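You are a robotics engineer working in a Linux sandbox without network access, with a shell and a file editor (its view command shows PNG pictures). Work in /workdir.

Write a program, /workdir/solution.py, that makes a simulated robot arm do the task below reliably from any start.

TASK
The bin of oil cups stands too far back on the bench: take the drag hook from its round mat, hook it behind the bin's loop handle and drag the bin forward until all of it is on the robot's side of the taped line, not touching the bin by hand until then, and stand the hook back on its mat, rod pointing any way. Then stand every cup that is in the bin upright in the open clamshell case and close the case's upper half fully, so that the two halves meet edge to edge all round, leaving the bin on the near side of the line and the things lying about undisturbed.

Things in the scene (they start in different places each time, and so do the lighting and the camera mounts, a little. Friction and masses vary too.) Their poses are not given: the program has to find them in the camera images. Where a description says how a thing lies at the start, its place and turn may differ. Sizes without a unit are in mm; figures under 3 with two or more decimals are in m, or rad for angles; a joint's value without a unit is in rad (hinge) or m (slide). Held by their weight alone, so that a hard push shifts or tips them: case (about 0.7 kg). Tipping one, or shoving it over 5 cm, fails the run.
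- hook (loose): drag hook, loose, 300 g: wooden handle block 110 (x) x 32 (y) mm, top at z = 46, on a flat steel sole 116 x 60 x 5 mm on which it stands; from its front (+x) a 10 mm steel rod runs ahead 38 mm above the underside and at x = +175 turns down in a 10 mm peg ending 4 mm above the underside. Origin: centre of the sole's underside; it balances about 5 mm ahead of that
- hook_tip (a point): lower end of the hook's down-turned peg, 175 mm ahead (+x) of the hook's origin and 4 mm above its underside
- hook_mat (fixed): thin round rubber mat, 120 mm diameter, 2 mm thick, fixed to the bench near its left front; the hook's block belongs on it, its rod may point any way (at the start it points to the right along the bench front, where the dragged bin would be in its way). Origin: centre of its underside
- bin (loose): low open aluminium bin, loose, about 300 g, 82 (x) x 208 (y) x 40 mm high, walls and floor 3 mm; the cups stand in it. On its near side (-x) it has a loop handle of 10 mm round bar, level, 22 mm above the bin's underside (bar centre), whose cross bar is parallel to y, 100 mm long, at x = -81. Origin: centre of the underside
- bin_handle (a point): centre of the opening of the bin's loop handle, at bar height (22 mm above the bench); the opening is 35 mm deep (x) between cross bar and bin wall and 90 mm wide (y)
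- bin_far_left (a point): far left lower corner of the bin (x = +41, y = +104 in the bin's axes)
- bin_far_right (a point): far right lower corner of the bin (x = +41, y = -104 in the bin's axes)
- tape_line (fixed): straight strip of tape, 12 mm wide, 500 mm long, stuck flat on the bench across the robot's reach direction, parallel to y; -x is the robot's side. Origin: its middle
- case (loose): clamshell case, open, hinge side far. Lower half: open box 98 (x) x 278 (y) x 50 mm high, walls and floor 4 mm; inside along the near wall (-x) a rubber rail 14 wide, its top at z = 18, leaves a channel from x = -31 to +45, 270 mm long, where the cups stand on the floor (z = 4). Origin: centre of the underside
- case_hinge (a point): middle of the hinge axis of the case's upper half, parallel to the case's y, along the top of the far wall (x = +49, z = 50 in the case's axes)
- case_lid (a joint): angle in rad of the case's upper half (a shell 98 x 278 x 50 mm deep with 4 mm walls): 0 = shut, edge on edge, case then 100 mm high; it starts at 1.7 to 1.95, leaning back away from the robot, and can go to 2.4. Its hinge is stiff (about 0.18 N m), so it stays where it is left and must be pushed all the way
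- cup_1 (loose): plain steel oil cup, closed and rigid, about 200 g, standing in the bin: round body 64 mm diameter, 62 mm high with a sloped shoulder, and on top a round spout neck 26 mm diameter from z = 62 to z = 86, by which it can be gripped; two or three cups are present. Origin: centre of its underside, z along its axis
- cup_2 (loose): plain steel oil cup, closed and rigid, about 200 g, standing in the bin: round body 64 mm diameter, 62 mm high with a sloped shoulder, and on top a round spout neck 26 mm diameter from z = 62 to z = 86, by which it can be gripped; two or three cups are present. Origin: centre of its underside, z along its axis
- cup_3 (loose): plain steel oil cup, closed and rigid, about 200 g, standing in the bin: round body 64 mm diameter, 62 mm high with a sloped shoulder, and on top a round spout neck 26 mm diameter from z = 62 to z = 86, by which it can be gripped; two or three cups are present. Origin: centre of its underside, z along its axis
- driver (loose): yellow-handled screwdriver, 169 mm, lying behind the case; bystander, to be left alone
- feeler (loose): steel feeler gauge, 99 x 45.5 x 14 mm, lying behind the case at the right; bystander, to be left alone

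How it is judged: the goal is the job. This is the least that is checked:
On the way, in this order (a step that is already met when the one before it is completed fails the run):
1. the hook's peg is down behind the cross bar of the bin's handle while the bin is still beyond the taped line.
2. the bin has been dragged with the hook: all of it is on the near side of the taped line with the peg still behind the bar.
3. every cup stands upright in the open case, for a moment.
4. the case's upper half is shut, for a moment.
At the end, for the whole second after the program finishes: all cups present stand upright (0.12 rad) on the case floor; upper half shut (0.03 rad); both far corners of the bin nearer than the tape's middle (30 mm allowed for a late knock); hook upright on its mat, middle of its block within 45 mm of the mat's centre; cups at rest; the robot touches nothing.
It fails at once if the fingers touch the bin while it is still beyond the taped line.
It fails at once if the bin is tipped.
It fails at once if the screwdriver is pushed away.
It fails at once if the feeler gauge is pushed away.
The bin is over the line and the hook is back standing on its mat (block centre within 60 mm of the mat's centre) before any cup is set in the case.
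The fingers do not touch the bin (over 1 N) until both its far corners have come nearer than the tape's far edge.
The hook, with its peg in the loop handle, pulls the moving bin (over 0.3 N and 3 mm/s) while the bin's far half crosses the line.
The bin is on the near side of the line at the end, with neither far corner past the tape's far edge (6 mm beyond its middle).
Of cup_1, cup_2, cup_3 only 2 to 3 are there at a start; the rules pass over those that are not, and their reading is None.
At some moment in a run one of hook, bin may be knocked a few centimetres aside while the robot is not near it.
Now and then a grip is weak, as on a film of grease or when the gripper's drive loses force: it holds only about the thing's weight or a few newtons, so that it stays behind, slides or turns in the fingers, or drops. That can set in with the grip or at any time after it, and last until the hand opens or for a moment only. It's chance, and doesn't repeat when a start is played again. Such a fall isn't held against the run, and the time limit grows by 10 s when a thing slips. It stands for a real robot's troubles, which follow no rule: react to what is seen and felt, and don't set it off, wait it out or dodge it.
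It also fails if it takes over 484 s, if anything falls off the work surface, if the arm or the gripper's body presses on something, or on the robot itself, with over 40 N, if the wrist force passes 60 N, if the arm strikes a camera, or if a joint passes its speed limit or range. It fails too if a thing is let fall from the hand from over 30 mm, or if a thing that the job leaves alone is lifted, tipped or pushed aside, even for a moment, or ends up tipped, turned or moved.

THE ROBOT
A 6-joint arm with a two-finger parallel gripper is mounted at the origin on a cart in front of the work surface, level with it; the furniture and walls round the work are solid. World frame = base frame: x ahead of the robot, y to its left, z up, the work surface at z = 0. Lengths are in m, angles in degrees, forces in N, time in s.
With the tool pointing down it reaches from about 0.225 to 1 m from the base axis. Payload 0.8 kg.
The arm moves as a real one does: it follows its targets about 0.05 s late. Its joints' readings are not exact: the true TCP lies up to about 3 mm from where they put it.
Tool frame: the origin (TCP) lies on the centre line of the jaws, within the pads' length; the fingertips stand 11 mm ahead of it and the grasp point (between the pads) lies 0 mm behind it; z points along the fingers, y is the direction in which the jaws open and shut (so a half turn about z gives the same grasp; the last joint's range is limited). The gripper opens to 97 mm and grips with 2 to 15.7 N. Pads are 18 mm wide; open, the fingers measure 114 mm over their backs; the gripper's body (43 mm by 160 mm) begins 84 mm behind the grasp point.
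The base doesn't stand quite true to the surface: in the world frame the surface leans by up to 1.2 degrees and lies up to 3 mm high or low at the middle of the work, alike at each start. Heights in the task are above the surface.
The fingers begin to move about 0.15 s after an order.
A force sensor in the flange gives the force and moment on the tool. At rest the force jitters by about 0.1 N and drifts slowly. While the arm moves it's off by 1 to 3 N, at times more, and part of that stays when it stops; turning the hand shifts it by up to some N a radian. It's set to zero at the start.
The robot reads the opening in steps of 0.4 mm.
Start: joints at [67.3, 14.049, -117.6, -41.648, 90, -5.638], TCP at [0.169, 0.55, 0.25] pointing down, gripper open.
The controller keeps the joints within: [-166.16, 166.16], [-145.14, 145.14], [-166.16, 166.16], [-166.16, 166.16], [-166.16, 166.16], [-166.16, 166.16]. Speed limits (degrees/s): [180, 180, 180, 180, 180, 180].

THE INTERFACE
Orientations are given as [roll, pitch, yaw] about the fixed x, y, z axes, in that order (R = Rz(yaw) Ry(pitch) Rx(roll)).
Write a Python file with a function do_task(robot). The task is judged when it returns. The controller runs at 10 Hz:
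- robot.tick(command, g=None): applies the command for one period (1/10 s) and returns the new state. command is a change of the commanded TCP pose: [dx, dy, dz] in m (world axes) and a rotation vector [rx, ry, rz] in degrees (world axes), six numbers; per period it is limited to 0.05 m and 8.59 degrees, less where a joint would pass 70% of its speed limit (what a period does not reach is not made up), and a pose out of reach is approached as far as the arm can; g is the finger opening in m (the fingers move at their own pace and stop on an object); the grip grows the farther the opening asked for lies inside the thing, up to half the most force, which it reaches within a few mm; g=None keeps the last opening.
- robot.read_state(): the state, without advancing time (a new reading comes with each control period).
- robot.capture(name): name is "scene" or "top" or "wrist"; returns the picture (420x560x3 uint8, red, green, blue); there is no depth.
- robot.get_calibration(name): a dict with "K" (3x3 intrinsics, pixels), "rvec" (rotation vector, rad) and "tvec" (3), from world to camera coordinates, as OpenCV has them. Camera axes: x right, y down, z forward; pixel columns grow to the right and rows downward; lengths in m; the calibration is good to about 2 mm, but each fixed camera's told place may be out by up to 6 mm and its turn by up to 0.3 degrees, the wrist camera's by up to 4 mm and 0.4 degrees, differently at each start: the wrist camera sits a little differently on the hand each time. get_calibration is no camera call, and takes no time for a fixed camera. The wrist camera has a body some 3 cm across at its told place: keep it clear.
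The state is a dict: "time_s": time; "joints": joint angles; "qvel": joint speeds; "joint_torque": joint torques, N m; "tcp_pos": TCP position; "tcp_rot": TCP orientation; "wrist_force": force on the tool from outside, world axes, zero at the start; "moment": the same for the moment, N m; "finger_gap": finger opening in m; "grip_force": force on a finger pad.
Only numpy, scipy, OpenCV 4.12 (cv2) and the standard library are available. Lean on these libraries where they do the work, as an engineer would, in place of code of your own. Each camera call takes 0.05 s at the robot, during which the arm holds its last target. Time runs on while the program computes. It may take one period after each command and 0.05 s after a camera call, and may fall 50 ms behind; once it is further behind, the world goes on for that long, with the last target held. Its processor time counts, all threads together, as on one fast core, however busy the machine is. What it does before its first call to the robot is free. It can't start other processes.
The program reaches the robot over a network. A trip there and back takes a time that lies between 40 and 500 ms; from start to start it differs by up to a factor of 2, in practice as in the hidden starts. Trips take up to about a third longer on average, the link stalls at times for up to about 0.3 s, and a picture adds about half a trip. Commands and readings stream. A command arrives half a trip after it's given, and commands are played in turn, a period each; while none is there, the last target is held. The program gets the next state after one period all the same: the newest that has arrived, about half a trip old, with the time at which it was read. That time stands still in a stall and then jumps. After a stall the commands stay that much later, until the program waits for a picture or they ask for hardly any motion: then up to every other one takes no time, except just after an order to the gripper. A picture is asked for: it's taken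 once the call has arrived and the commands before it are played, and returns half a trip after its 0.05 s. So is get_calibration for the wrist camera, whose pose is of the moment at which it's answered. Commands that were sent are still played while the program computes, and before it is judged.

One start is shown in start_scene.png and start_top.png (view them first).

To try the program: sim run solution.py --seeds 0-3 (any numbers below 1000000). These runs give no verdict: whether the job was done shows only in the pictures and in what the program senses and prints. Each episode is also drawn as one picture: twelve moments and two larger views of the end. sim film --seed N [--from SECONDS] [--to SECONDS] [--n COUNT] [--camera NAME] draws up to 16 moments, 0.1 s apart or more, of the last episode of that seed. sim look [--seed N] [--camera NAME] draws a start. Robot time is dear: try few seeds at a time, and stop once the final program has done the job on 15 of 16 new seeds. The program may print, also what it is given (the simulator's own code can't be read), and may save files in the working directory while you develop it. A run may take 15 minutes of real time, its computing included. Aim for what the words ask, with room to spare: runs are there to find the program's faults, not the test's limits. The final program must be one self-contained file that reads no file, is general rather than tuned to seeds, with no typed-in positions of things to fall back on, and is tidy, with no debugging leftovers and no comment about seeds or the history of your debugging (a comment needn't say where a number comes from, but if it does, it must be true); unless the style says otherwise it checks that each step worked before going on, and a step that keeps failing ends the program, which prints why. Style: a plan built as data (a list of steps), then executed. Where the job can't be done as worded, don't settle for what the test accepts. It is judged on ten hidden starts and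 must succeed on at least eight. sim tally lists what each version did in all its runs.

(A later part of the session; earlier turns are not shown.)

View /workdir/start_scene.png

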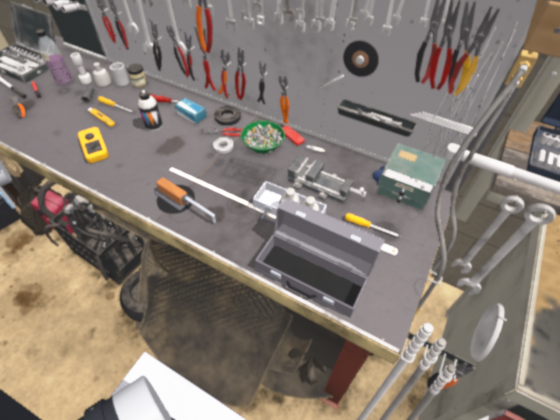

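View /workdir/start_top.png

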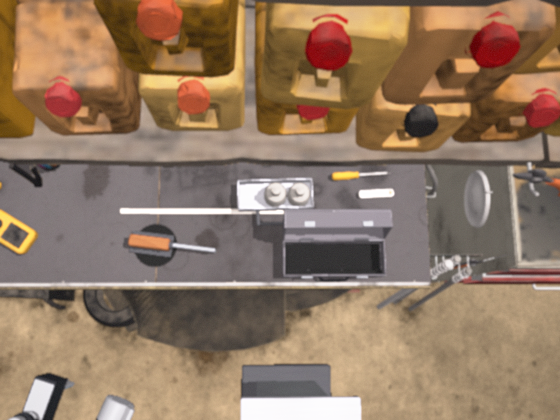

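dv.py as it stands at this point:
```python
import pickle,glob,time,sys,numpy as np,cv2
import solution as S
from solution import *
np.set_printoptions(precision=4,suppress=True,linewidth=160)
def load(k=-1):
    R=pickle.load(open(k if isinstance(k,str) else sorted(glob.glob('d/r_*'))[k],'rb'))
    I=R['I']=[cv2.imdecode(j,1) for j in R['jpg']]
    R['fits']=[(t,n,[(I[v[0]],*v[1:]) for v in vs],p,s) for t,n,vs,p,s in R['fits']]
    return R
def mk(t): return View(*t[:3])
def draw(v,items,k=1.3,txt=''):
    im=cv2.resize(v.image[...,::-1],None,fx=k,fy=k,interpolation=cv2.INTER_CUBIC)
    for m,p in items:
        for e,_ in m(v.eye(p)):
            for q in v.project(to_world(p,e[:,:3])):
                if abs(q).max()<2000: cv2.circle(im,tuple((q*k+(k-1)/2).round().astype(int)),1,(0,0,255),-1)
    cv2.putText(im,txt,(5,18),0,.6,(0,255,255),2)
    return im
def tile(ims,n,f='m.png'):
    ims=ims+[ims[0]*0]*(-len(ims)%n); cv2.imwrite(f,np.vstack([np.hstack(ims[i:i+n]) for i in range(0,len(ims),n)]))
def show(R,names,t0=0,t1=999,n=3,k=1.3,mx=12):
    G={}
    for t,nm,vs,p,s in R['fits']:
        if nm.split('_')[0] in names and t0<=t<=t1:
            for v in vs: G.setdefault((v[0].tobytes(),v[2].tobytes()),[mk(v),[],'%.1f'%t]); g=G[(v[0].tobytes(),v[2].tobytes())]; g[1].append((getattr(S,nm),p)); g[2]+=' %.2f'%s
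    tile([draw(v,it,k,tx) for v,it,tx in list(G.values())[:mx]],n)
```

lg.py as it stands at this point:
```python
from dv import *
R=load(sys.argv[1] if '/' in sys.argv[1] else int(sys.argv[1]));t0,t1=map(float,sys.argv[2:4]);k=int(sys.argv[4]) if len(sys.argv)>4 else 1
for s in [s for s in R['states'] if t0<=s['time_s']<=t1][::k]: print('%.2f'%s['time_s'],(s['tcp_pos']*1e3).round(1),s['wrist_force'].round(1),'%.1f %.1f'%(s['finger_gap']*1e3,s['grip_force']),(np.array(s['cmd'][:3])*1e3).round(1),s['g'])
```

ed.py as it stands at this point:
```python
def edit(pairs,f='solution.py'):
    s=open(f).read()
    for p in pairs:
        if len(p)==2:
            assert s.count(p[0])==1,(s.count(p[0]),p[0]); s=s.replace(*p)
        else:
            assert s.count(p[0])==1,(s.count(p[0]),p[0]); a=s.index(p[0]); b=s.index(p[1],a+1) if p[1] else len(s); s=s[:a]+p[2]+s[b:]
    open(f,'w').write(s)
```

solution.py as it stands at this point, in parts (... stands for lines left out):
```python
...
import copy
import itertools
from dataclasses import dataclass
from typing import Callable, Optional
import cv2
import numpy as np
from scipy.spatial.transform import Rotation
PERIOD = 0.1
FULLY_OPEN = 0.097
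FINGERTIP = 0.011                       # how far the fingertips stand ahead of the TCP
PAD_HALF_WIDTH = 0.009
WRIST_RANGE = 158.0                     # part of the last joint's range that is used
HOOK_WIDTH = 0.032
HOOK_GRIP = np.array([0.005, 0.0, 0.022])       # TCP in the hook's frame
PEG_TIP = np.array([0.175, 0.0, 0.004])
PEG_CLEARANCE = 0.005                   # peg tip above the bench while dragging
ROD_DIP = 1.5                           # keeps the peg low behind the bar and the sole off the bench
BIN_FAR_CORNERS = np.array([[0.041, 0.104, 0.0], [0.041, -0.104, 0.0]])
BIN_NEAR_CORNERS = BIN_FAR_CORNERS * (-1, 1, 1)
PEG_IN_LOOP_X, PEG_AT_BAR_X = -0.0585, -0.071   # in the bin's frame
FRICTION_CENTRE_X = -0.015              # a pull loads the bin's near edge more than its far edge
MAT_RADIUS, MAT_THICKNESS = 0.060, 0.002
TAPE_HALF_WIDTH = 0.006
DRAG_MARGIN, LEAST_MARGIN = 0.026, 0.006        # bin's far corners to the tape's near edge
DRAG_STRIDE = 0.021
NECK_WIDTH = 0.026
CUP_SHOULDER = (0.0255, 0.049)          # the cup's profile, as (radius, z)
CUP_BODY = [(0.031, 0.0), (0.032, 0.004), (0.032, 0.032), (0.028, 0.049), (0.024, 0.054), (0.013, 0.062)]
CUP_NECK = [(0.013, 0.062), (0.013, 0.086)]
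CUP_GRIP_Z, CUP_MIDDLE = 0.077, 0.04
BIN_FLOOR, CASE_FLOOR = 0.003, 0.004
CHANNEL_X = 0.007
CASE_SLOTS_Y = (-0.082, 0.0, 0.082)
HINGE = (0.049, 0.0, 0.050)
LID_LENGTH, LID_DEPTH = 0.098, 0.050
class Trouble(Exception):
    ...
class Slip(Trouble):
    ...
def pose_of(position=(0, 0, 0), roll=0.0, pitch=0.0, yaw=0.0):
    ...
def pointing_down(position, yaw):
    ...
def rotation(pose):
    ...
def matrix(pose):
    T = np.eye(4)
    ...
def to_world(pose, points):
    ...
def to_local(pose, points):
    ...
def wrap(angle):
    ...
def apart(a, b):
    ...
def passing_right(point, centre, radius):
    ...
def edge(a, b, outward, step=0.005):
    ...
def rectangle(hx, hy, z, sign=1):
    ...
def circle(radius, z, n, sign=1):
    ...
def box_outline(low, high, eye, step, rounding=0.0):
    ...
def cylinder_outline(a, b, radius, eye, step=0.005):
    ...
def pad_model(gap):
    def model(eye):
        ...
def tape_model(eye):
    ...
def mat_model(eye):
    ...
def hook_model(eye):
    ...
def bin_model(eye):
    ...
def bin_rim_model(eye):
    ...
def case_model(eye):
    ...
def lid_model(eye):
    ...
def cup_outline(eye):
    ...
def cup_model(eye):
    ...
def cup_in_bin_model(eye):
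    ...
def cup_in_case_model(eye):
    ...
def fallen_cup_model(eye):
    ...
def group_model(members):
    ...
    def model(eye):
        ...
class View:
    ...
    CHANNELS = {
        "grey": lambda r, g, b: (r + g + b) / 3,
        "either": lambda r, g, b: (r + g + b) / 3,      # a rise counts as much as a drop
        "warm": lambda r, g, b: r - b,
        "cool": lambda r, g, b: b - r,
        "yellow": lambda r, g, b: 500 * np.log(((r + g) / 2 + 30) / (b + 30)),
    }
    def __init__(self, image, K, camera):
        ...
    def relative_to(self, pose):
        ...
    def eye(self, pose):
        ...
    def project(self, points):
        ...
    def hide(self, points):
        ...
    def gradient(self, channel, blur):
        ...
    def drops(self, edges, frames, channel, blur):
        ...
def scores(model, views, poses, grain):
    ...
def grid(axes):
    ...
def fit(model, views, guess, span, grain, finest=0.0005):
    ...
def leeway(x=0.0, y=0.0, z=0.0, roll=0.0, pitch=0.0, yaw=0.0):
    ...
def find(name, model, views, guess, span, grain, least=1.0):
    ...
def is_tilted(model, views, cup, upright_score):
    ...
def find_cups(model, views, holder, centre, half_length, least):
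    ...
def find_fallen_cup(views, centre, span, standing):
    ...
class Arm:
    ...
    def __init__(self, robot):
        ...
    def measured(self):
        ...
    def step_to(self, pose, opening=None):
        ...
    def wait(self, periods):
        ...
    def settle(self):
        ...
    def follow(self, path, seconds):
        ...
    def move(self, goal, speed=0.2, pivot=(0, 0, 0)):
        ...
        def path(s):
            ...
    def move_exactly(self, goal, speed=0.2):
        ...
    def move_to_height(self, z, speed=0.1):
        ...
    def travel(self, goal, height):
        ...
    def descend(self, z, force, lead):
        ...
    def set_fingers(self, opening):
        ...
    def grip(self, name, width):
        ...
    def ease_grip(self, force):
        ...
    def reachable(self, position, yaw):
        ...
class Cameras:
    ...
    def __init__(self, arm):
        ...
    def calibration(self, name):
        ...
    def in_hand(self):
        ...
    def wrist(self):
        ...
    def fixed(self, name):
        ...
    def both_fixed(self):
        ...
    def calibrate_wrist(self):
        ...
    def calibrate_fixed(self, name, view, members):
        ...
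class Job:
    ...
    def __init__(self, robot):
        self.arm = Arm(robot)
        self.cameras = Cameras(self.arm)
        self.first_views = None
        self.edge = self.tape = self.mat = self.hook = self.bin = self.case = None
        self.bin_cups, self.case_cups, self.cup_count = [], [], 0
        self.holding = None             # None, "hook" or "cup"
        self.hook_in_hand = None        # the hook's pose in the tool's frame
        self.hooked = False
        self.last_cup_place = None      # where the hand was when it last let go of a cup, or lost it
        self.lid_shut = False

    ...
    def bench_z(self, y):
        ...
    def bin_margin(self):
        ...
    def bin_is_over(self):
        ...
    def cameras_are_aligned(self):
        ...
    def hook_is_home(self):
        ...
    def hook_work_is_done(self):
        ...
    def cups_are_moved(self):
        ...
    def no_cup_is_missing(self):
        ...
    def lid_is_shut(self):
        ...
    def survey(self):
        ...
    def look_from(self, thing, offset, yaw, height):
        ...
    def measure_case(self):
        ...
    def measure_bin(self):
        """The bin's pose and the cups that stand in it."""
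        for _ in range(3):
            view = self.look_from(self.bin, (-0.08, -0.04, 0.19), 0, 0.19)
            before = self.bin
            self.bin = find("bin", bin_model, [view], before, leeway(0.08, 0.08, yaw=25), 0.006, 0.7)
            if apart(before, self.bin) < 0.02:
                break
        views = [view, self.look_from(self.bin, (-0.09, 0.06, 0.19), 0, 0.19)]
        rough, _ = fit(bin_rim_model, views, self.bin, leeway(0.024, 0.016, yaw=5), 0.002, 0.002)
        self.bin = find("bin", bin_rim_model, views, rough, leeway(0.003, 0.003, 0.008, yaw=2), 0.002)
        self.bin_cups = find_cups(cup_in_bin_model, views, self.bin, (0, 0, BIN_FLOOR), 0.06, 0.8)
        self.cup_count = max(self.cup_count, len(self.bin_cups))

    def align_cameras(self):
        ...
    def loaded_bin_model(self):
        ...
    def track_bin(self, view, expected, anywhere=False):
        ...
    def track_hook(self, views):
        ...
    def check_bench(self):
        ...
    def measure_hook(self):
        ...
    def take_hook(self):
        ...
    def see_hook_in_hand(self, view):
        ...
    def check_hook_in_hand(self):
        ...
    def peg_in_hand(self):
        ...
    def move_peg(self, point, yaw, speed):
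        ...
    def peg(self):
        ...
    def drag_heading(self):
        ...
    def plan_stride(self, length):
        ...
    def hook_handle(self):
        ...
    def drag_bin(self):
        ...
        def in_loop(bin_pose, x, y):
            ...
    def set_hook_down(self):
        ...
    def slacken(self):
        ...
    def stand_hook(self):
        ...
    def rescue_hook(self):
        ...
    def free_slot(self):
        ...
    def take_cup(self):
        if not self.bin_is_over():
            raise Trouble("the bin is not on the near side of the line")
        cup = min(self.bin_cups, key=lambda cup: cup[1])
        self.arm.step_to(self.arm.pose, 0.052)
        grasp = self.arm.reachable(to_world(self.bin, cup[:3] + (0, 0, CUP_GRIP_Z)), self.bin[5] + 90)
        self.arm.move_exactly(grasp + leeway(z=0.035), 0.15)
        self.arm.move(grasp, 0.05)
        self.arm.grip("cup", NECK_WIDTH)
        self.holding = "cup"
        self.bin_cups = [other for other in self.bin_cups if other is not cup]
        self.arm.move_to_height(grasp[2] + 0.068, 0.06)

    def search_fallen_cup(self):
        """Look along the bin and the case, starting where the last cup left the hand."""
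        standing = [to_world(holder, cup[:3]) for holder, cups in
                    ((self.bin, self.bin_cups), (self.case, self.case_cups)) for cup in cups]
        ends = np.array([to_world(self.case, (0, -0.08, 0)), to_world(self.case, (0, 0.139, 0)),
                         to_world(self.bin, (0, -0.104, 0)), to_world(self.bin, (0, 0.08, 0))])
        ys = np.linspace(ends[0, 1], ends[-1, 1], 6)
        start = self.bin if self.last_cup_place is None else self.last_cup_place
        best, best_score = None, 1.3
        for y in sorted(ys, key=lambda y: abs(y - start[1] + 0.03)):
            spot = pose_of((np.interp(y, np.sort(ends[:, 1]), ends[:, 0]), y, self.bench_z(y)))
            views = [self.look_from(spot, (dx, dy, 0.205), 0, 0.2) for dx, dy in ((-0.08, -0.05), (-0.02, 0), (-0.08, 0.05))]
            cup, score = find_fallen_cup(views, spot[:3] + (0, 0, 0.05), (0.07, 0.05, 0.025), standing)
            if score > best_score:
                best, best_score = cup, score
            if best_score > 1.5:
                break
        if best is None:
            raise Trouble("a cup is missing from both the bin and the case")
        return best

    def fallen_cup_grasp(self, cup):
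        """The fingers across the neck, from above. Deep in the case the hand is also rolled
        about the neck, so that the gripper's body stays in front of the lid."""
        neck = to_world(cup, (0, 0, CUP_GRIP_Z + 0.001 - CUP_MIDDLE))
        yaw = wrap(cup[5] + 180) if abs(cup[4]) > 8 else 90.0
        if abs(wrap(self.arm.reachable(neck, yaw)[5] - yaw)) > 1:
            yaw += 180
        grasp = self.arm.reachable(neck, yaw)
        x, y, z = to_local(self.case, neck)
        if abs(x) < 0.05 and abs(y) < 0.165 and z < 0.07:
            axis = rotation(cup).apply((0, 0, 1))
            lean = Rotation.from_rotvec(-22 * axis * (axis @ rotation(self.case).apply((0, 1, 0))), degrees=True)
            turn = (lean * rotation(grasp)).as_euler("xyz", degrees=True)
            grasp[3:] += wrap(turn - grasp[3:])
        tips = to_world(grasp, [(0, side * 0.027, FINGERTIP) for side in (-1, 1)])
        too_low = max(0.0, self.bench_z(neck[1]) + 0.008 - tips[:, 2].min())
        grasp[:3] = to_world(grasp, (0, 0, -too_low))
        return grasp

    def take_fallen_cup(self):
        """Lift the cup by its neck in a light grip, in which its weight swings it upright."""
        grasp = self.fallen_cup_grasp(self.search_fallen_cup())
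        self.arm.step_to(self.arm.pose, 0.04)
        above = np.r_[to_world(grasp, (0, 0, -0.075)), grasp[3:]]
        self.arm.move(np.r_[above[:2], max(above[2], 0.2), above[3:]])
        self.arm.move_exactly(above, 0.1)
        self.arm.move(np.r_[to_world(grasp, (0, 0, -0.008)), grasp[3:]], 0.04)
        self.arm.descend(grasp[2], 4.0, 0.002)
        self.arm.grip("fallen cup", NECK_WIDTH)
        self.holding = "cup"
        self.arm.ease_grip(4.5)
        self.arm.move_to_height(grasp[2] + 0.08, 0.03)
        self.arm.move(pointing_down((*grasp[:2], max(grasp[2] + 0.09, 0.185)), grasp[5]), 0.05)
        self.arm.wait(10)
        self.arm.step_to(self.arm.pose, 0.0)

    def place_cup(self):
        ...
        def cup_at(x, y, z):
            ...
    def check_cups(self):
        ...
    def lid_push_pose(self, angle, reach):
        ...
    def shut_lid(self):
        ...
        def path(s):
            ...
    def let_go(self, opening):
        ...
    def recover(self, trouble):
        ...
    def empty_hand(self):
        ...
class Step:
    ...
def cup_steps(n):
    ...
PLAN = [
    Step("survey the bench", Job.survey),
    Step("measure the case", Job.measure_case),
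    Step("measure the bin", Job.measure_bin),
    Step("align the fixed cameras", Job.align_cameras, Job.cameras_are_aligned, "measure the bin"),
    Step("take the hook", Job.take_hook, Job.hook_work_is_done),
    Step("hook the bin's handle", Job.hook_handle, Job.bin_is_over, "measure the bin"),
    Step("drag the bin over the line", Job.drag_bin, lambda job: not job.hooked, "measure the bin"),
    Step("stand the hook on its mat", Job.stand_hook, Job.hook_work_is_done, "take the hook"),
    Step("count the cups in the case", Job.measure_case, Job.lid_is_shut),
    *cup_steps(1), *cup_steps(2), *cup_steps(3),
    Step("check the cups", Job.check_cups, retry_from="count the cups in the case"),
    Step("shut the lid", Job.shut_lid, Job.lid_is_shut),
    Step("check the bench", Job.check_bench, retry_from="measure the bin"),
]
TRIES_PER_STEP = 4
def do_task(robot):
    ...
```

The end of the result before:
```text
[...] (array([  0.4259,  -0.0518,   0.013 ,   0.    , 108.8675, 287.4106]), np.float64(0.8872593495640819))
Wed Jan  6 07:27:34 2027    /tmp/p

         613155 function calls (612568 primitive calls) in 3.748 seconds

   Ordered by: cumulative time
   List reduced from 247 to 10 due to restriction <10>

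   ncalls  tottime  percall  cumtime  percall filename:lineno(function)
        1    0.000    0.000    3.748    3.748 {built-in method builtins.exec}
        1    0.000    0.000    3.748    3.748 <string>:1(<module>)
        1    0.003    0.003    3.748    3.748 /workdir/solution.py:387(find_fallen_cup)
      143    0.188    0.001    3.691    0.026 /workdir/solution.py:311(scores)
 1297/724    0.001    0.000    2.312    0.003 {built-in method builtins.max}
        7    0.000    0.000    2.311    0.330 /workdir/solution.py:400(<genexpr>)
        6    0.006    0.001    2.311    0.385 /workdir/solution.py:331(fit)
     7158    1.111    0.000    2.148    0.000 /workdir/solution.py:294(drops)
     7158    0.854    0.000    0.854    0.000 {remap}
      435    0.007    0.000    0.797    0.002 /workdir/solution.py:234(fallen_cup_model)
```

```bash
cd /workdir && cat solution.py harness.txt drop.txt > dbg.py && sim run dbg.py --seeds 2,3,5,14 > o.txt 2>&1; grep -E "^seed|peaks|trouble|Giv|Done|END|pkl|Trace|Error|eased|INJECT|usage|fallen cup" o.txt
```

```text
seed 2: ran (172.51 s, 4.79 s of it while the program computed)
  peaks (forces smoothed over 0.04 s; joint_speed as a share of its limit): {'wrist_N': 21.02, 'joint_speed': 0.53}
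    INJECT drop at [0.0031 0.0829 0.1535] [-0.0373 -0.1986  0.148 ]
     100.7 s    trouble: the thing slipped out of the fingers
    Done: bin over the line, hook on its mat, cups in the shut case.
    END margin 0.027 hook-mat 0.002 bin [ 0.5726  0.1561 -0.001   5.4918] case [ 0.542  -0.1285 -0.006  -5.9083] cups [array([ 0.007 , -0.0815]), array([0.01  , 0.0605])]
    d/r_1799220605619.pkl
seed 3: ran (285.58 s, 11.48 s of it while the program computed)
  peaks (forces smoothed over 0.04 s; joint_speed as a share of its limit): {'wrist_N': 16.14, 'joint_speed': 0.54}
    INJECT drop at [0.0024 0.1416 0.154 ] [ 0.0067 -0.1999  0.148 ]
     101.7 s    trouble: the thing slipped out of the fingers
     119.7 s  pick up fallen cup 1
            eased 0.024696 3.592855680926732
    Done: bin over the line, hook on its mat, cups in the shut case.
    END margin 0.024 hook-mat 0.001 bin [ 0.5745  0.1551 -0.0005 -3.1601] case [ 0.576  -0.186  -0.006   1.2925] cups [array([ 0.0035, -0.0755]), array([0.0075, 0.081 ]), array([ 0.0065, -0.001 ])]
    d/r_1799220740110.pkl
seed 5: ran (209.64 s, 6.03 s of it while the program computed)
  peaks (forces smoothed over 0.04 s; joint_speed as a share of its limit): {'wrist_N': 5.74, 'joint_speed': 0.51}
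    INJECT drop at [0.002 0.18  0.154] [ 0.0051 -0.0972  0.148 ]
      99.3 s    trouble: the thing slipped out of the fingers
     124.8 s    trouble: bad grip on the cup (0 mm, 0.0 N)
     152.0 s    trouble: bad grip on the cup (0 mm, 0.0 N)
     178.8 s    trouble: bad grip on the cup (0 mm, 0.0 N)
     205.6 s    trouble: bad grip on the cup (0 mm, 0.0 N)
    Giving up: 'take cup 1' keeps failing: bad grip on the cup (0 mm, 0.0 N)
    END margin 0.026 hook-mat 0.003 bin [ 0.5701  0.1279 -0.0005  4.434 ] case [ 0.5705 -0.1485 -0.0065 -3.1388] cups []
    d/r_1799220686931.pkl
seed 14: ran (297.21 s, 11.97 s of it while the program computed)
  peaks (forces smoothed over 0.04 s; joint_speed as a share of its limit): {'wrist_N': 32.07, 'joint_speed': 0.54}
    INJECT drop at [0.0023 0.1529 0.153 ] [-0.0611 -0.1269  0.148 ]
      96.4 s    trouble: the thing slipped out of the fingers
     113.0 s  pick up fallen cup 1
            eased 0.024696 3.4573947580793174
     170.5 s    trouble: the cup does not stand in the case
     187.1 s  pick up fallen cup 1
            eased 0.024696 3.2782251108437777
    Done: bin over the line, hook on its mat, cups in the shut case.
    END margin 0.029 hook-mat 0.003 bin [ 0.5742  0.175  -0.0005  1.7102] case [ 0.528  -0.105  -0.005   4.8005] cups [array([ 0.0085, -0.083 ]), array([ 0.006 , -0.0015])]
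    d/r_1799220750578.pkl
seed 2 drawn, picture: /workdir/pics/film_50_2.png
seed 3 drawn, picture: /workdir/pics/film_50_3.png
seed 5 drawn, picture: /workdir/pics/film_50_5.png
seed 14 drawn, picture: /workdir/pics/film_50_14.png
```

```bash
cd /workdir && awk '/^seed 5: ran/,/pkl/' o.txt | awk '/INJECT/,/152.0/' | cut -c1-120 | grep -v " 0\.[0-4][0-9] (" ; awk '/^seed 14: ran/,/pkl/' o.txt | awk '/INJECT/,/END/' | cut -c1-120 | grep -v " -\?0\.[0-9][0-9] ("; python3 - <<'E'
from dv import *
R=load('d/r_1799220686931.pkl'); F=[f for f in R['fits'] if f[1]=='bin_rim_model' and 100<f[0]<130][-1]
tile([draw(mk(v),[]) for v in F[2]],2)
E
```

View /workdir/m.png

```text
    INJECT drop at [0.002 0.18  0.154] [ 0.0051 -0.0972  0.148 ]
      99.3 s    trouble: the thing slipped out of the fingers
     102.1 s  count the cups in the case
            case_model [ 0.5705 -0.1485 -0.0065  0.      0.     -3.1388] 1.96 (0.1s)
            case_model [ 0.5705 -0.1485 -0.0065  0.      0.     -3.1388] 2.11 (0.1s)
     107.5 s  check the bench before cup 1
            hook_model [ 0.5575  0.3485  0.0031  0.      0.     -0.4863] 3.02 (0.1s)
            bin_model [ 0.5698  0.1276 -0.0005  0.      0.      4.3959] 2.87 (0.0s)
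            group_model [ 0.5693  0.1306 -0.0005  0.      0.      4.8758] 2.28 (0.1s)
            group_model [ 0.5693  0.1306 -0.0005  0.      0.      4.8758] 2.28 (0.1s)
     108.3 s  look in the bin for cup 1
            bin_model [ 0.5697  0.1362 -0.0005  0.      0.      4.5123] 2.21 (0.1s)
            bin_rim_model [ 0.5697  0.1282 -0.0005  0.      0.      4.5123] 2.80 (0.1s)
            bin_rim_model [ 0.5697  0.1282 -0.001   0.      0.      4.5123] 3.01 (0.0s)
            cup_in_bin_model [ 0.006 -0.03   0.003  0.     0.     0.   ] 0.95 (0.0s)
            cup_in_bin_model [ 0.006 -0.026  0.003  0.     0.     0.   ] 1.13 (0.0s)
            cup_in_bin_model [-0.004  0.07   0.003  0.     0.     0.   ] 1.97 (0.0s)
            cup_in_bin_model [-0.004  0.069  0.003  0.     0.     0.   ] 1.83 (0.0s)
            group_model [-0.004   0.069   0.0658  1.2401 -0.62    0.    ] 1.92 (0.2s)
            cup_in_bin_model [ 0.008  -0.0255  0.003   0.      0.      0.    ] 1.00 (0.0s)
            group_model [ 0.0043 -0.0255  0.071  -1.9593 -4.8984  0.    ] 1.08 (0.1s)
     116.7 s  take cup 1
     124.8 s    trouble: bad grip on the cup (0 mm, 0.0 N)
     127.1 s  count the cups in the case
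            case_model [ 0.5705 -0.1485 -0.0065  0.      0.     -3.1388] 1.87 (0.1s)
            case_model [ 0.57   -0.148  -0.0065  0.      0.     -3.1388] 2.05 (0.1s)
     134.6 s  check the bench before cup 1
            hook_model [ 0.5575  0.3485  0.0031  0.      0.     -0.4863] 3.02 (0.1s)
            bin_model [ 0.5697  0.1282 -0.001   0.      0.      4.5123] 2.89 (0.0s)
            group_model [ 0.5692  0.1287 -0.001   0.      0.      4.5123] 2.07 (0.1s)
            group_model [ 0.5692  0.1287 -0.001   0.      0.      4.5123] 2.07 (0.1s)
     135.3 s  look in the bin for cup 1
            bin_model [ 0.5699  0.128  -0.001   0.      0.      4.5123] 3.01 (0.1s)
            bin_rim_model [ 0.5699  0.128  -0.001   0.      0.      4.5123] 2.83 (0.1s)
            bin_rim_model [ 0.5699  0.128  -0.0015  0.      0.      4.5123] 3.05 (0.0s)
            cup_in_bin_model [ 0.006 -0.05   0.003  0.     0.     0.   ] 0.50 (0.0s)
            cup_in_bin_model [ 0.006 -0.03   0.003  0.     0.     0.   ] 0.97 (0.0s)
            cup_in_bin_model [ 0.006 -0.026  0.003  0.     0.     0.   ] 1.18 (0.0s)
            cup_in_bin_model [-0.004  0.07   0.003  0.     0.     0.   ] 2.04 (0.0s)
            cup_in_bin_model [-0.004   0.0695  0.003   0.      0.      0.    ] 1.88 (0.0s)
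            group_model [-0.004   0.0695  0.0643  1.2399  0.      0.    ] 1.95 (0.4s)
            cup_in_bin_model [ 0.0075 -0.0255  0.003   0.      0.      0.    ] 1.00 (0.0s)
            group_model [ 0.0045 -0.0262  0.071  -0.9797 -3.9187  0.    ] 1.10 (0.1s)
     143.7 s  take cup 1
     152.0 s    trouble: bad grip on the cup (0 mm, 0.0 N)
    INJECT drop at [0.0023 0.1529 0.153 ] [-0.0611 -0.1269  0.148 ]
      96.4 s    trouble: the thing slipped out of the fingers
      99.0 s  count the cups in the case
            case_model [ 0.528  -0.105  -0.0055  0.      0.      4.8005] 1.66 (0.2s)
            case_model [ 0.5285 -0.105  -0.0055  0.      0.      4.8005] 1.72 (0.1s)
            cup_in_case_model [0.005 0.042 0.004 0.    0.    0.   ] 1.26 (0.0s)
            cup_in_case_model [0.003 0.045 0.004 0.    0.    0.   ] 1.23 (0.0s)
            cup_in_case_model [0.0045 0.0395 0.004  0.     0.     0.    ] 1.01 (0.0s)
     104.4 s  check the bench before cup 1
            hook_model [ 0.5555  0.3395  0.0033  0.      0.     -0.3242] 2.86 (0.1s)
            bin_model [ 0.5757  0.1759 -0.0005  0.      0.      1.2972] 2.92 (0.0s)
            group_model [ 0.5742  0.1759 -0.0005  0.      0.      1.5358] 2.42 (0.1s)
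            group_model [ 0.5742  0.1759 -0.0005  0.      0.      1.5358] 2.42 (0.1s)
     105.2 s  look in the bin for cup 1
            bin_model [ 0.5757  0.1759 -0.0005  0.      0.      1.354 ] 2.91 (0.1s)
            bin_rim_model [ 0.5757  0.1759 -0.0005  0.      0.      1.354 ] 2.55 (0.1s)
            bin_rim_model [ 0.5757  0.1759 -0.0005  0.      0.      1.354 ] 2.77 (0.0s)
            cup_in_bin_model [-0.004  0.068  0.003  0.     0.     0.   ] 1.29 (0.0s)
            cup_in_bin_model [-0.0035  0.0675  0.003   0.      0.      0.    ] 1.25 (0.0s)
            group_model [-0.0035  0.0675  0.065   0.62    0.      0.    ] 1.26 (0.2s)
     113.0 s  pick up fallen cup 1
            fallen_cup_model [  0.5298  -0.0706   0.0256   0.      99.0592 259.6012] 1.60 (0.5s)
            fallen_cup_model [  0.5298  -0.0716   0.0226   0.      66.     260.5421] 1.24 (0.3s)
            fallen_cup_model [  0.5348  -0.0606   0.0456   0.       8.8673 -17.7345] 1.12 (0.3s)
            fallen_cup_model [  0.5298  -0.0706   0.0266   0.      99.8103 259.7786] 1.60 (0.3s)
            fallen_cup_model [  0.5298  -0.0716   0.0226   0.      86.     259.7793] 1.45 (0.3s)
            fallen_cup_model [  0.5308  -0.0696   0.0376   0.      46.     260.    ] 1.00 (0.3s)
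            descend goal 0.0221 at 0.0298 contact True F [4.5 0.6 6.8]
            eased 0.024696 3.4573947580793174
     154.7 s  stand cup 1 in the case
            descend goal 0.0765 at 0.0935 contact True F [ 5.9 -0.5 10. ]
            case_model [ 0.5285 -0.105  -0.0055  0.      0.      4.8005] 1.52 (0.1s)
            case_model [ 0.528  -0.105  -0.005   0.      0.      4.8005] 1.64 (0.1s)
            cup_in_case_model [ 0.001 -0.082  0.004  0.     0.     0.   ] 1.20 (0.0s)
            cup_in_case_model [ 0.001  -0.0805  0.004   0.      0.      0.    ] 1.11 (0.0s)
     170.5 s    trouble: the cup does not stand in the case
     173.0 s  count the cups in the case
            case_model [ 0.528  -0.105  -0.005   0.      0.      4.8005] 1.52 (0.1s)
            case_model [ 0.5275 -0.1055 -0.0055  0.      0.      4.8005] 1.62 (0.1s)
            cup_in_case_model [ 0.001 -0.082  0.004  0.     0.     0.   ] 1.19 (0.0s)
            cup_in_case_model [ 0.001  -0.0805  0.004   0.      0.      0.    ] 1.10 (0.0s)
     178.1 s  check the bench before cup 1
            hook_model [ 0.556   0.3395  0.0033  0.      0.     -0.3242] 2.86 (0.1s)
            bin_model [ 0.5757  0.1759 -0.0005  0.      0.      1.354 ] 2.92 (0.0s)
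            group_model [ 0.5742  0.1759 -0.0005  0.      0.      1.5927] 2.41 (0.1s)
            group_model [ 0.5742  0.1759 -0.0005  0.      0.      1.5927] 2.41 (0.1s)
     178.9 s  look in the bin for cup 1
            bin_model [ 0.5757  0.1759 -0.0005  0.      0.      1.4109] 2.92 (0.1s)
            bin_rim_model [ 0.5757  0.1759 -0.0005  0.      0.      1.4109] 2.44 (0.1s)
            bin_rim_model [0.5757 0.1754 0.     0.     0.     1.4109] 2.74 (0.0s)
            cup_in_bin_model [-0.004  0.068  0.003  0.     0.     0.   ] 1.25 (0.0s)
            cup_in_bin_model [-0.0035  0.0675  0.003   0.      0.      0.    ] 1.23 (0.0s)
            group_model [-0.0035  0.0668  0.0673  0.62   -0.62    0.    ] 1.28 (0.3s)
     187.1 s  pick up fallen cup 1
            fallen_cup_model [  0.5422  -0.1862   0.0469   0.      14.7586 -19.0342] 1.67 (0.5s)
            fallen_cup_model [  0.5392  -0.1852   0.0479   0.       4.0523 162.3791] 1.24 (0.5s)
            fallen_cup_model [  0.5402  -0.1872   0.0499   0.       5.2055 255.6166] 1.29 (0.4s)
            fallen_cup_model [  0.5422  -0.1862   0.0399   0.      17.5389 -20.    ] 1.54 (0.4s)
            fallen_cup_model [  0.5422  -0.1872   0.0299   0.      20.9356 333.5967] 1.28 (0.3s)
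            fallen_cup_model [  0.5402  -0.1862   0.0499   0.      -1.3321 110.    ] 1.30 (0.4s)
            descend goal 0.0837 at 0.0842 contact False F [-0.   0.5  0.3]
            eased 0.024696 3.2782251108437777
     218.3 s  stand cup 1 in the case
            descend goal 0.0765 at 0.0803 contact True F [ 1.8 -2.9  8.5]
            case_model [ 0.5275 -0.1055 -0.0055  0.      0.      4.8005] 1.60 (0.1s)
            case_model [ 0.528  -0.1055 -0.0055  0.      0.      4.8005] 1.69 (0.1s)
            cup_in_case_model [ 0.009 -0.082  0.004  0.     0.     0.   ] 2.50 (0.0s)
            cup_in_case_model [ 0.008  -0.0825  0.004   0.      0.      0.    ] 2.50 (0.0s)
            group_model [ 0.008  -0.0817  0.0675  0.      0.      0.    ] 2.52 (0.3s)
     238.6 s  check the bench before cup 2
            hook_model [ 0.556   0.3395  0.0033  0.      0.     -0.3242] 2.87 (0.1s)
            bin_model [0.5757 0.1754 0.     0.     0.     1.4109] 2.92 (0.0s)
            group_model [0.5742 0.1759 0.     0.     0.     1.6496] 2.42 (0.1s)
            group_model [0.5742 0.1759 0.     0.     0.     1.6496] 2.42 (0.1s)
     239.5 s  look in the bin for cup 2
            bin_model [0.5757 0.1755 0.     0.     0.     1.4678] 2.97 (0.1s)
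            bin_rim_model [0.5757 0.1755 0.     0.     0.     1.4678] 2.53 (0.1s)
            bin_rim_model [ 0.5757  0.176  -0.0005  0.      0.      1.4678] 2.76 (0.0s)
            cup_in_bin_model [-0.004  0.068  0.003  0.     0.     0.   ] 1.25 (0.0s)
            cup_in_bin_model [-0.0035  0.0675  0.003   0.      0.      0.    ] 1.23 (0.0s)
            group_model [-0.0035  0.0675  0.065   0.     -0.62    0.    ] 1.24 (0.2s)
     246.9 s  take cup 2
     254.4 s  stand cup 2 in the case
            descend goal 0.0765 at 0.0766 contact True F [-1.7 -0.   1.8]
            case_model [ 0.528  -0.1055 -0.0055  0.      0.      4.8005] 1.56 (0.2s)
            case_model [ 0.528  -0.105  -0.005   0.      0.      4.8005] 1.65 (0.1s)
            cup_in_case_model [ 0.009 -0.084  0.004  0.     0.     0.   ] 2.41 (0.0s)
            cup_in_case_model [ 0.005 -0.002  0.004  0.     0.     0.   ] 2.12 (0.0s)
            cup_in_case_model [ 0.0085 -0.083   0.004   0.      0.      0.    ] 2.40 (0.0s)
            group_model [ 0.0085 -0.0815  0.0683  0.      0.6199  0.    ] 2.42 (0.3s)
            cup_in_case_model [ 0.006  -0.0015  0.004   0.      0.      0.    ] 1.91 (0.0s)
            group_model [ 0.006  -0.0015  0.069   1.9461  0.      0.    ] 1.99 (0.2s)
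     274.0 s  check the cups
     274.0 s  shut the lid
            descend goal 0.1000 at 0.1085 contact True F [-7.8  0.7 17.2]
     293.9 s  check the bench
            hook_model [ 0.556   0.3395  0.0033  0.      0.     -0.3242] 2.85 (0.0s)
            bin_model [ 0.5757  0.176  -0.0005  0.      0.      1.4678] 3.01 (0.0s)
            group_model [ 0.5742  0.175  -0.0005  0.      0.      1.7102] 2.85 (0.1s)
            group_model [ 0.5742  0.175  -0.0005  0.      0.      1.7102] 2.85 (0.0s)
    Done: bin over the line, hook on its mat, cups in the shut case.
    END margin 0.029 hook-mat 0.003 bin [ 0.5742  0.175  -0.0005  1.7102] case [ 0.528  -0.105  -0.005   4.8005] cups [a
```

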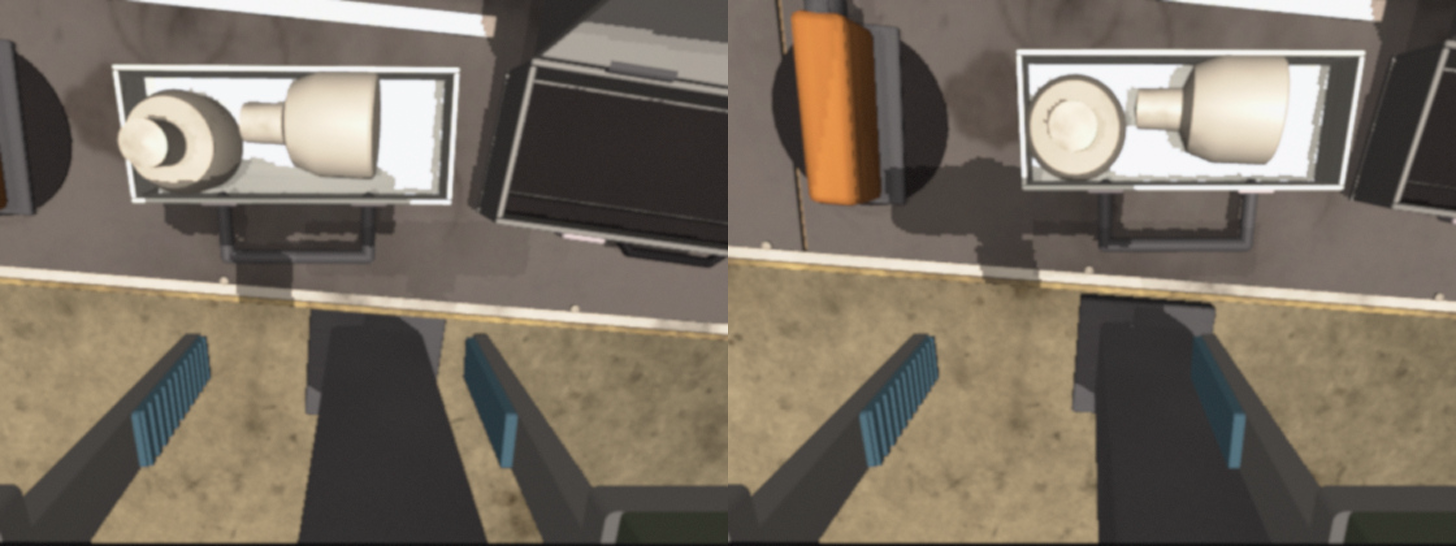

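```bash
cd /workdir && python3 - <<'E'
from dv import *
for f in ['d/r_1799220750578.pkl','d/r_1799220605619.pkl','d/r_1799220740110.pkl']:
    R=load(f); print(f,[(round(s['time_s'],1),s['wrist_force'].round(0),(s['tcp_pos']*1e3).round()) for s in R['states'] if np.linalg.norm(s['wrist_force'])>14][::3])
E
python3 lg.py d/r_1799220750578.pkl 132 142 2
```

View /workdir/pics/film_50_14.png

```text
d/r_1799220750578.pkl [(142.0, array([-9.,  4., 25.]), array([ 520., -107.,   34.])), (142.3, array([-9.,  3., 25.]), array([ 520., -107.,   34.])), (142.6, array([-10.,   4.,  30.]), array([ 520., -107.,   34.])), (292.9, array([-8.,  0., 17.]), array([ 500., -107.,  109.])), (293.2, array([-7.,  0., 18.]), array([ 500., -107.,  109.]))]
d/r_1799220605619.pkl [(166.8, array([-10.,   1.,  14.]), array([ 515., -126.,  108.])), (167.7, array([-10.,   0.,  19.]), array([ 515., -126.,  108.])), (167.9, array([-10.,   0.,  19.]), array([ 515., -126.,  108.])), (168.3, array([-10.,   0.,  19.]), array([ 515., -126.,  108.]))]
d/r_1799220740110.pkl [(178.4, array([-4.,  3., 14.]), array([ 585., -269.,   84.])), (178.8, array([-5.,  4., 14.]), array([ 585., -269.,   84.])), (280.9, array([-6.,  0., 14.]), array([ 548., -187.,  108.])), (281.2, array([-6., -0., 14.]), array([ 548., -187.,  108.]))]
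132.27 [448.3 -46.6 200. ] [-0.   0.2 -0.4] 96.4 0.0 [0. 0. 0.] None
135.18 [447.7 -46.4 199.5] [-0.1  0.4 -0.4] 96.4 0.0 [0. 0. 0.] 0.04
135.32 [447.7 -46.4 199.5] [-0.2  0.3 -0.3] 96.4 0.0 [ 1.1 -1.2  0. ] None
135.53 [447.7 -46.4 199.5] [ 0.   0.3 -0.5] 96.4 0.0 [ 2.4 -2.8  0. ] None
135.78 [447.6 -46.8 199.5] [ 0.   0.7 -0.5] 92.5 0.0 [ 3.5 -3.9  0. ] None
136.01 [448.9 -50.1 200.2] [-0.2  1.  -1.1] 60.0 0.0 [ 4.1 -4.6  0. ] None
136.19 [452.6 -55.1 199.8] [-1.7  0.2  0.2] 40.8 0.0 [ 4.2 -4.8  0. ] None
136.37 [461.1 -62.5 201.7] [-0.4  0.9 -0.2] 40.0 0.0 [ 3.8 -4.4  0. ] None
136.61 [472.8 -70.9 202.8] [-1.4  0.5  0.6] 40.0 0.0 [ 3.  -3.4  0. ] None
136.79 [479.2 -78.1 202.7] [-0.5  0.  -1.4] 40.0 0.0 [ 1.8 -2.   0. ] None
136.99 [486.8 -86.6 202.7] [ 0.1 -0.1 -0.8] 40.0 0.0 [ 0.4 -0.4  0. ] None
137.18 [492.2 -93.1 202.5] [-0.2 -0.2  0. ] 40.0 0.0 [ 0.   0.  -4.6] None
137.41 [496.4 -98.1 202.4] [-0.4  0.3 -0.1] 40.0 0.0 [ 0.   0.  -9.7] None
137.62 [ 497.  -100.   200.6] [ 0.  -0.2 -0.2] 40.0 0.0 [  0.    0.  -12.6] None
137.77 [ 496.8 -100.9  193.8] [ 0.5 -0.4  0.6] 40.0 0.0 [  0.    0.  -12.6] None
138.02 [ 496.5 -101.6  168.9] [ 0.8 -0.2  1. ] 40.0 0.0 [ 0.   0.  -9.7] None
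138.22 [ 496.3 -101.6  143.4] [-0.   0.1 -0.1] 40.0 0.0 [ 0.   0.  -4.6] None
138.41 [ 496.1 -101.5  119.2] [-0.6 -0.6 -0.7] 40.0 0.0 [0. 0. 0.] None
139.14 [ 495.4 -101.2   91.4] [ 0.3 -0.3 -0.4] 40.0 0.0 [0. 0. 0.] None
139.27 [ 495.4 -101.2   91.4] [-0.1 -0.4 -0.4] 40.0 0.0 [ 0.2 -0.  -0.4] None
139.55 [ 495.3 -101.6   91.3] [0.4 0.  0. ] 40.0 0.0 [ 0.8 -0.2 -2.1] None
139.71 [ 495.3 -101.8   91.3] [0.3 0.1 0.3] 40.0 0.0 [ 1.3 -0.3 -3.5] None
139.86 [ 496.3 -102.2   91.3] [0.1 0.2 0.2] 40.0 0.0 [ 1.7 -0.4 -4.6] None
140.14 [ 499.9 -103.5   89.8] [ 0.   0.2 -0. ] 40.0 0.0 [ 1.9 -0.4 -5.1] None
140.32 [ 501.8 -104.1   81.7] [ 0.6 -0.3 -0.7] 40.0 0.0 [ 1.9 -0.4 -5.1] None
140.56 [ 505.6 -105.4   69.6] [0.5 0.1 0.2] 40.0 0.0 [ 1.7 -0.4 -4.6] None
140.73 [ 509.5 -106.1   60.9] [0.8 0.1 0.6] 40.0 0.5 [ 1.3 -0.3 -3.5] None
140.91 [ 512.8 -105.9   51.9] [1.2 0.2 1.6] 40.0 0.9 [ 0.8 -0.2 -2.1] None
141.15 [ 516.2 -106.2   43. ] [ 1.9 -0.2  3. ] 40.0 1.2 [ 0.2 -0.  -0.4] None
141.28 [ 518.  -106.6   38.1] [ 2.1 -0.   2.9] 40.0 1.6 [0. 0. 0.] None
```

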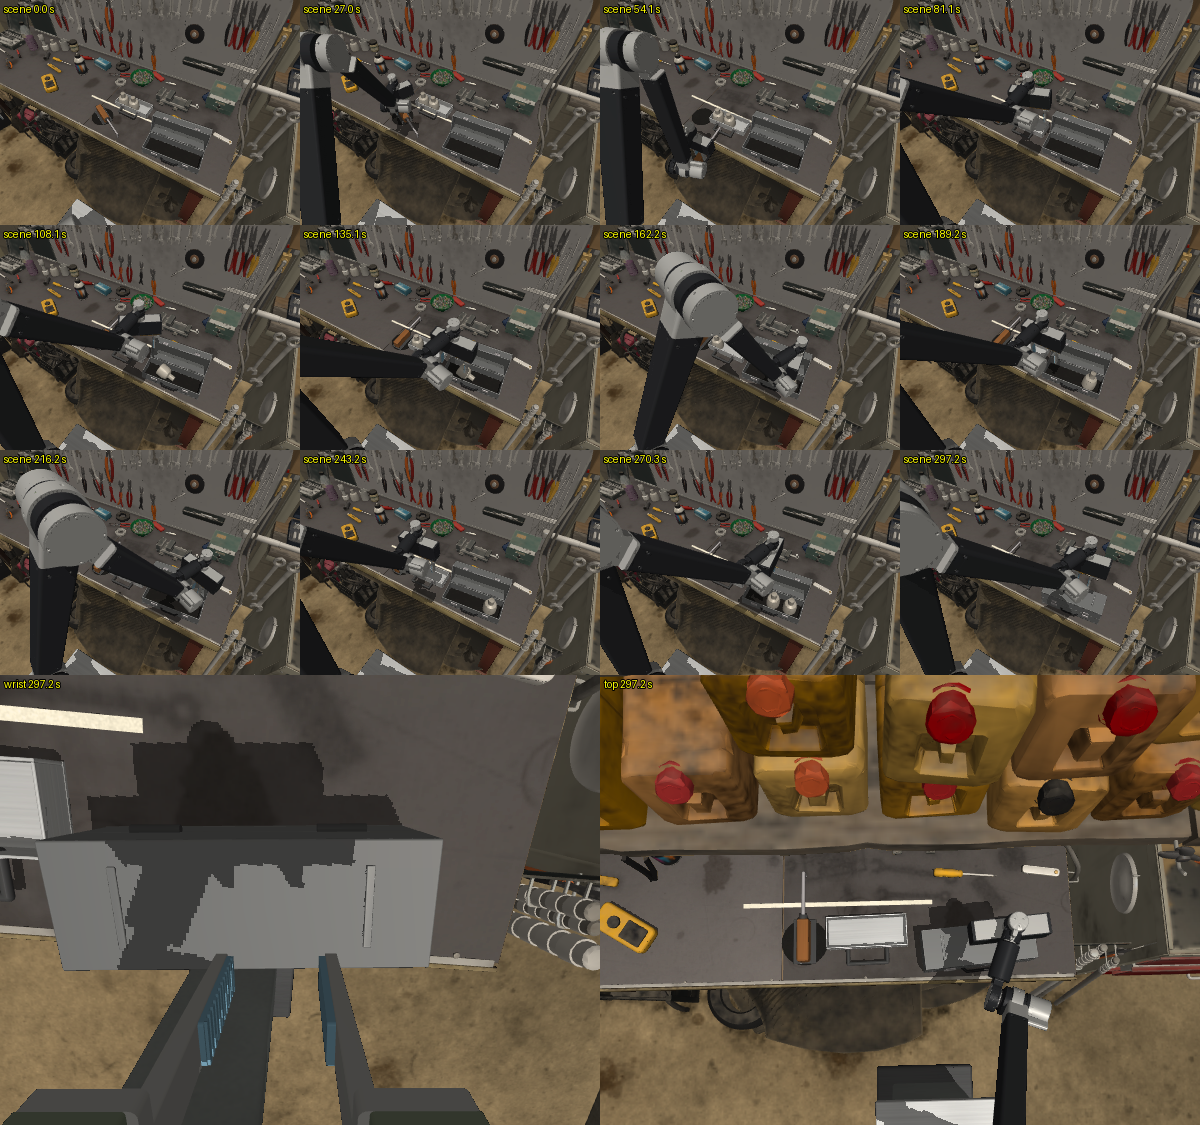

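```bash
cd /workdir && python3 - <<'E'
from ed import edit
edit([
('''        self.holding = None             # None, "hook" or "cup"
''','''        self.missed_cups = []           # looked upright in the bin, but could not be gripped
        self.holding = None             # None, "hook" or "cup"
'''),
('''        self.bin_cups = find_cups(cup_in_bin_model, views, self.bin, (0, 0, BIN_FLOOR), 0.06, 0.8)
''','''        cups = find_cups(cup_in_bin_model, views, self.bin, (0, 0, BIN_FLOOR), 0.06, 0.8)
        self.bin_cups = [cup for cup in cups if all(apart(cup, missed) > 0.01 for missed in self.missed_cups)]
'''),
('''        self.arm.grip("cup", NECK_WIDTH)
''','''        try:
            self.arm.grip("cup", NECK_WIDTH)
        except Trouble:
            self.missed_cups.append(cup)
            self.last_cup_place = grasp[:3]
            raise
'''),
('''        self.last_cup_place = None      # where the hand was when it last let go of a cup, or lost it
''','''        self.last_cup_place = None      # where the hand last let go of a cup, lost it or missed it
'''),
('''            lean = Rotation.from_rotvec(-22 * axis * (axis @ rotation(self.case).apply((0, 1, 0))), degrees=True)
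            turn = (lean * rotation(grasp)).as_euler("xyz", degrees=True)
''','''            lean = np.interp(x, (0.0, 0.013), (16.0, 23.0)) * (axis @ rotation(self.case).apply((0, -1, 0)))
            turn = (Rotation.from_rotvec(lean * axis, degrees=True) * rotation(grasp)).as_euler("xyz", degrees=True)
'''),
('''            views = [self.look_from(spot, (dx, dy, 0.205), 0, 0.2) for dx, dy in ((-0.08, -0.05), (-0.02, 0), (-0.08, 0.05))]
''','''            offsets = ((-0.08, -0.05, 0.205), (-0.02, 0, 0.205), (-0.08, 0.05, 0.205))
            views = [self.look_from(spot, offset, 0, 0.2) for offset in offsets]
'''),
('''self.arm.move(np.r_[to_world(grasp, (0, 0, -0.008)), grasp[3:]], 0.04)''','''self.arm.move(np.r_[to_world(grasp, (0, 0, -0.012)), grasp[3:]], 0.04)'''),
])
E
cat > hookslip.txt <<'E'

_n=[0]; _rng=np.random.default_rng()
def INJECT(s,c,g):
    j=JOB[0]
    if not hasattr(s,'t'): s.t=_rng.uniform(2,12); s.t0=None
    if j is not None and j.hooked and s.t0 is None: s.t0=j.arm.state['time_s']
    if s.t0 and _n[0]==0 and j.arm.state['time_s']>s.t0+s.t:
        _n[0]=1; print('INJECT weak',j.arm.state['time_s']); s.g=j.arm.state['finger_gap']
    if _n[0]==1:
        if g is not None: _n[0]=2; return c,g
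        f=j.arm.state['grip_force']
        if f>3.4: s.g+=0.00002
        return c,s.g
    return c,g
E
cat solution.py harness.txt hookslip.txt > dbg.py; sim run dbg.py --seeds 20-22 > a.txt 2>&1;  grep -E "^seed|peaks|trouble|Giv|Done|END|pkl|Trace|Error|eased|INJECT|usage|fallen cup" a.txt
```

```text
seed 20: ran (43.76 s, 2.09 s of it while the program computed)
  peaks (forces smoothed over 0.04 s; joint_speed as a share of its limit): {'wrist_N': 1.88, 'joint_speed': 0.51}
      16.8 s    trouble: fewer than two cups seen in the bin
      24.5 s    trouble: fewer than two cups seen in the bin
      32.2 s    trouble: fewer than two cups seen in the bin
      39.6 s    trouble: fewer than two cups seen in the bin
    Giving up: 'align the fixed cameras' keeps failing: fewer than two cups seen in the bin
    END margin -0.053 hook-mat 0.014 bin [ 0.6522  0.2188 -0.0005 -0.1212] case [ 0.5625 -0.086  -0.004   0.3693] cups []
    d/r_1799220859031.pkl
seed 21: ran (90.55 s, 8.77 s of it while the program computed)
  peaks (forces smoothed over 0.04 s; joint_speed as a share of its limit): {'wrist_N': 5.59, 'joint_speed': 0.49}
    INJECT weak 45.4417
      45.9 s    trouble: the hook slipped 30 mm in the fingers
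      70.1 s    trouble: cannot make out the hook (score 1.39)
      75.5 s    trouble: cannot make out the hook (score 1.17)
      80.1 s    trouble: cannot make out the hook (score 1.17)
      84.3 s    trouble: cannot make out the hook (score 1.31)
    Giving up: 'take the hook' keeps failing: cannot make out the hook (score 1.31)
    END margin 0.014 hook-mat 0.112 bin [ 0.5902  0.1706 -0.001  -6.5208] case [ 0.527  -0.2135 -0.0065 -5.5391] cups []
    d/r_1799220914538.pkl
seed 22: ran (96.47 s, 9.41 s of it while the program computed)
  peaks (forces smoothed over 0.04 s; joint_speed as a share of its limit): {'wrist_N': 8.09, 'joint_speed': 0.51}
    INJECT weak 48.75
      49.2 s    trouble: the hook slipped 23 mm in the fingers
      73.3 s    trouble: cannot make out the hook (score 1.44)
      79.2 s    trouble: cannot make out the hook (score 1.49)
      84.5 s    trouble: cannot make out the hook (score 1.48)
      89.4 s    trouble: cannot make out the hook (score 1.45)
    Giving up: 'take the hook' keeps failing: cannot make out the hook (score 1.45)
    END margin 0.004 hook-mat 0.093 bin [ 0.6096  0.1061 -0.002  -0.2395] case [ 0.584  -0.175  -0.0065  2.4003] cups []
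    d/r_1799220926404.pkl
seed 20 drawn, picture: /workdir/pics/film_53_20.png
seed 21 drawn, picture: /workdir/pics/film_53_21.png
seed 22 drawn, picture: /workdir/pics/film_53_22.png
```

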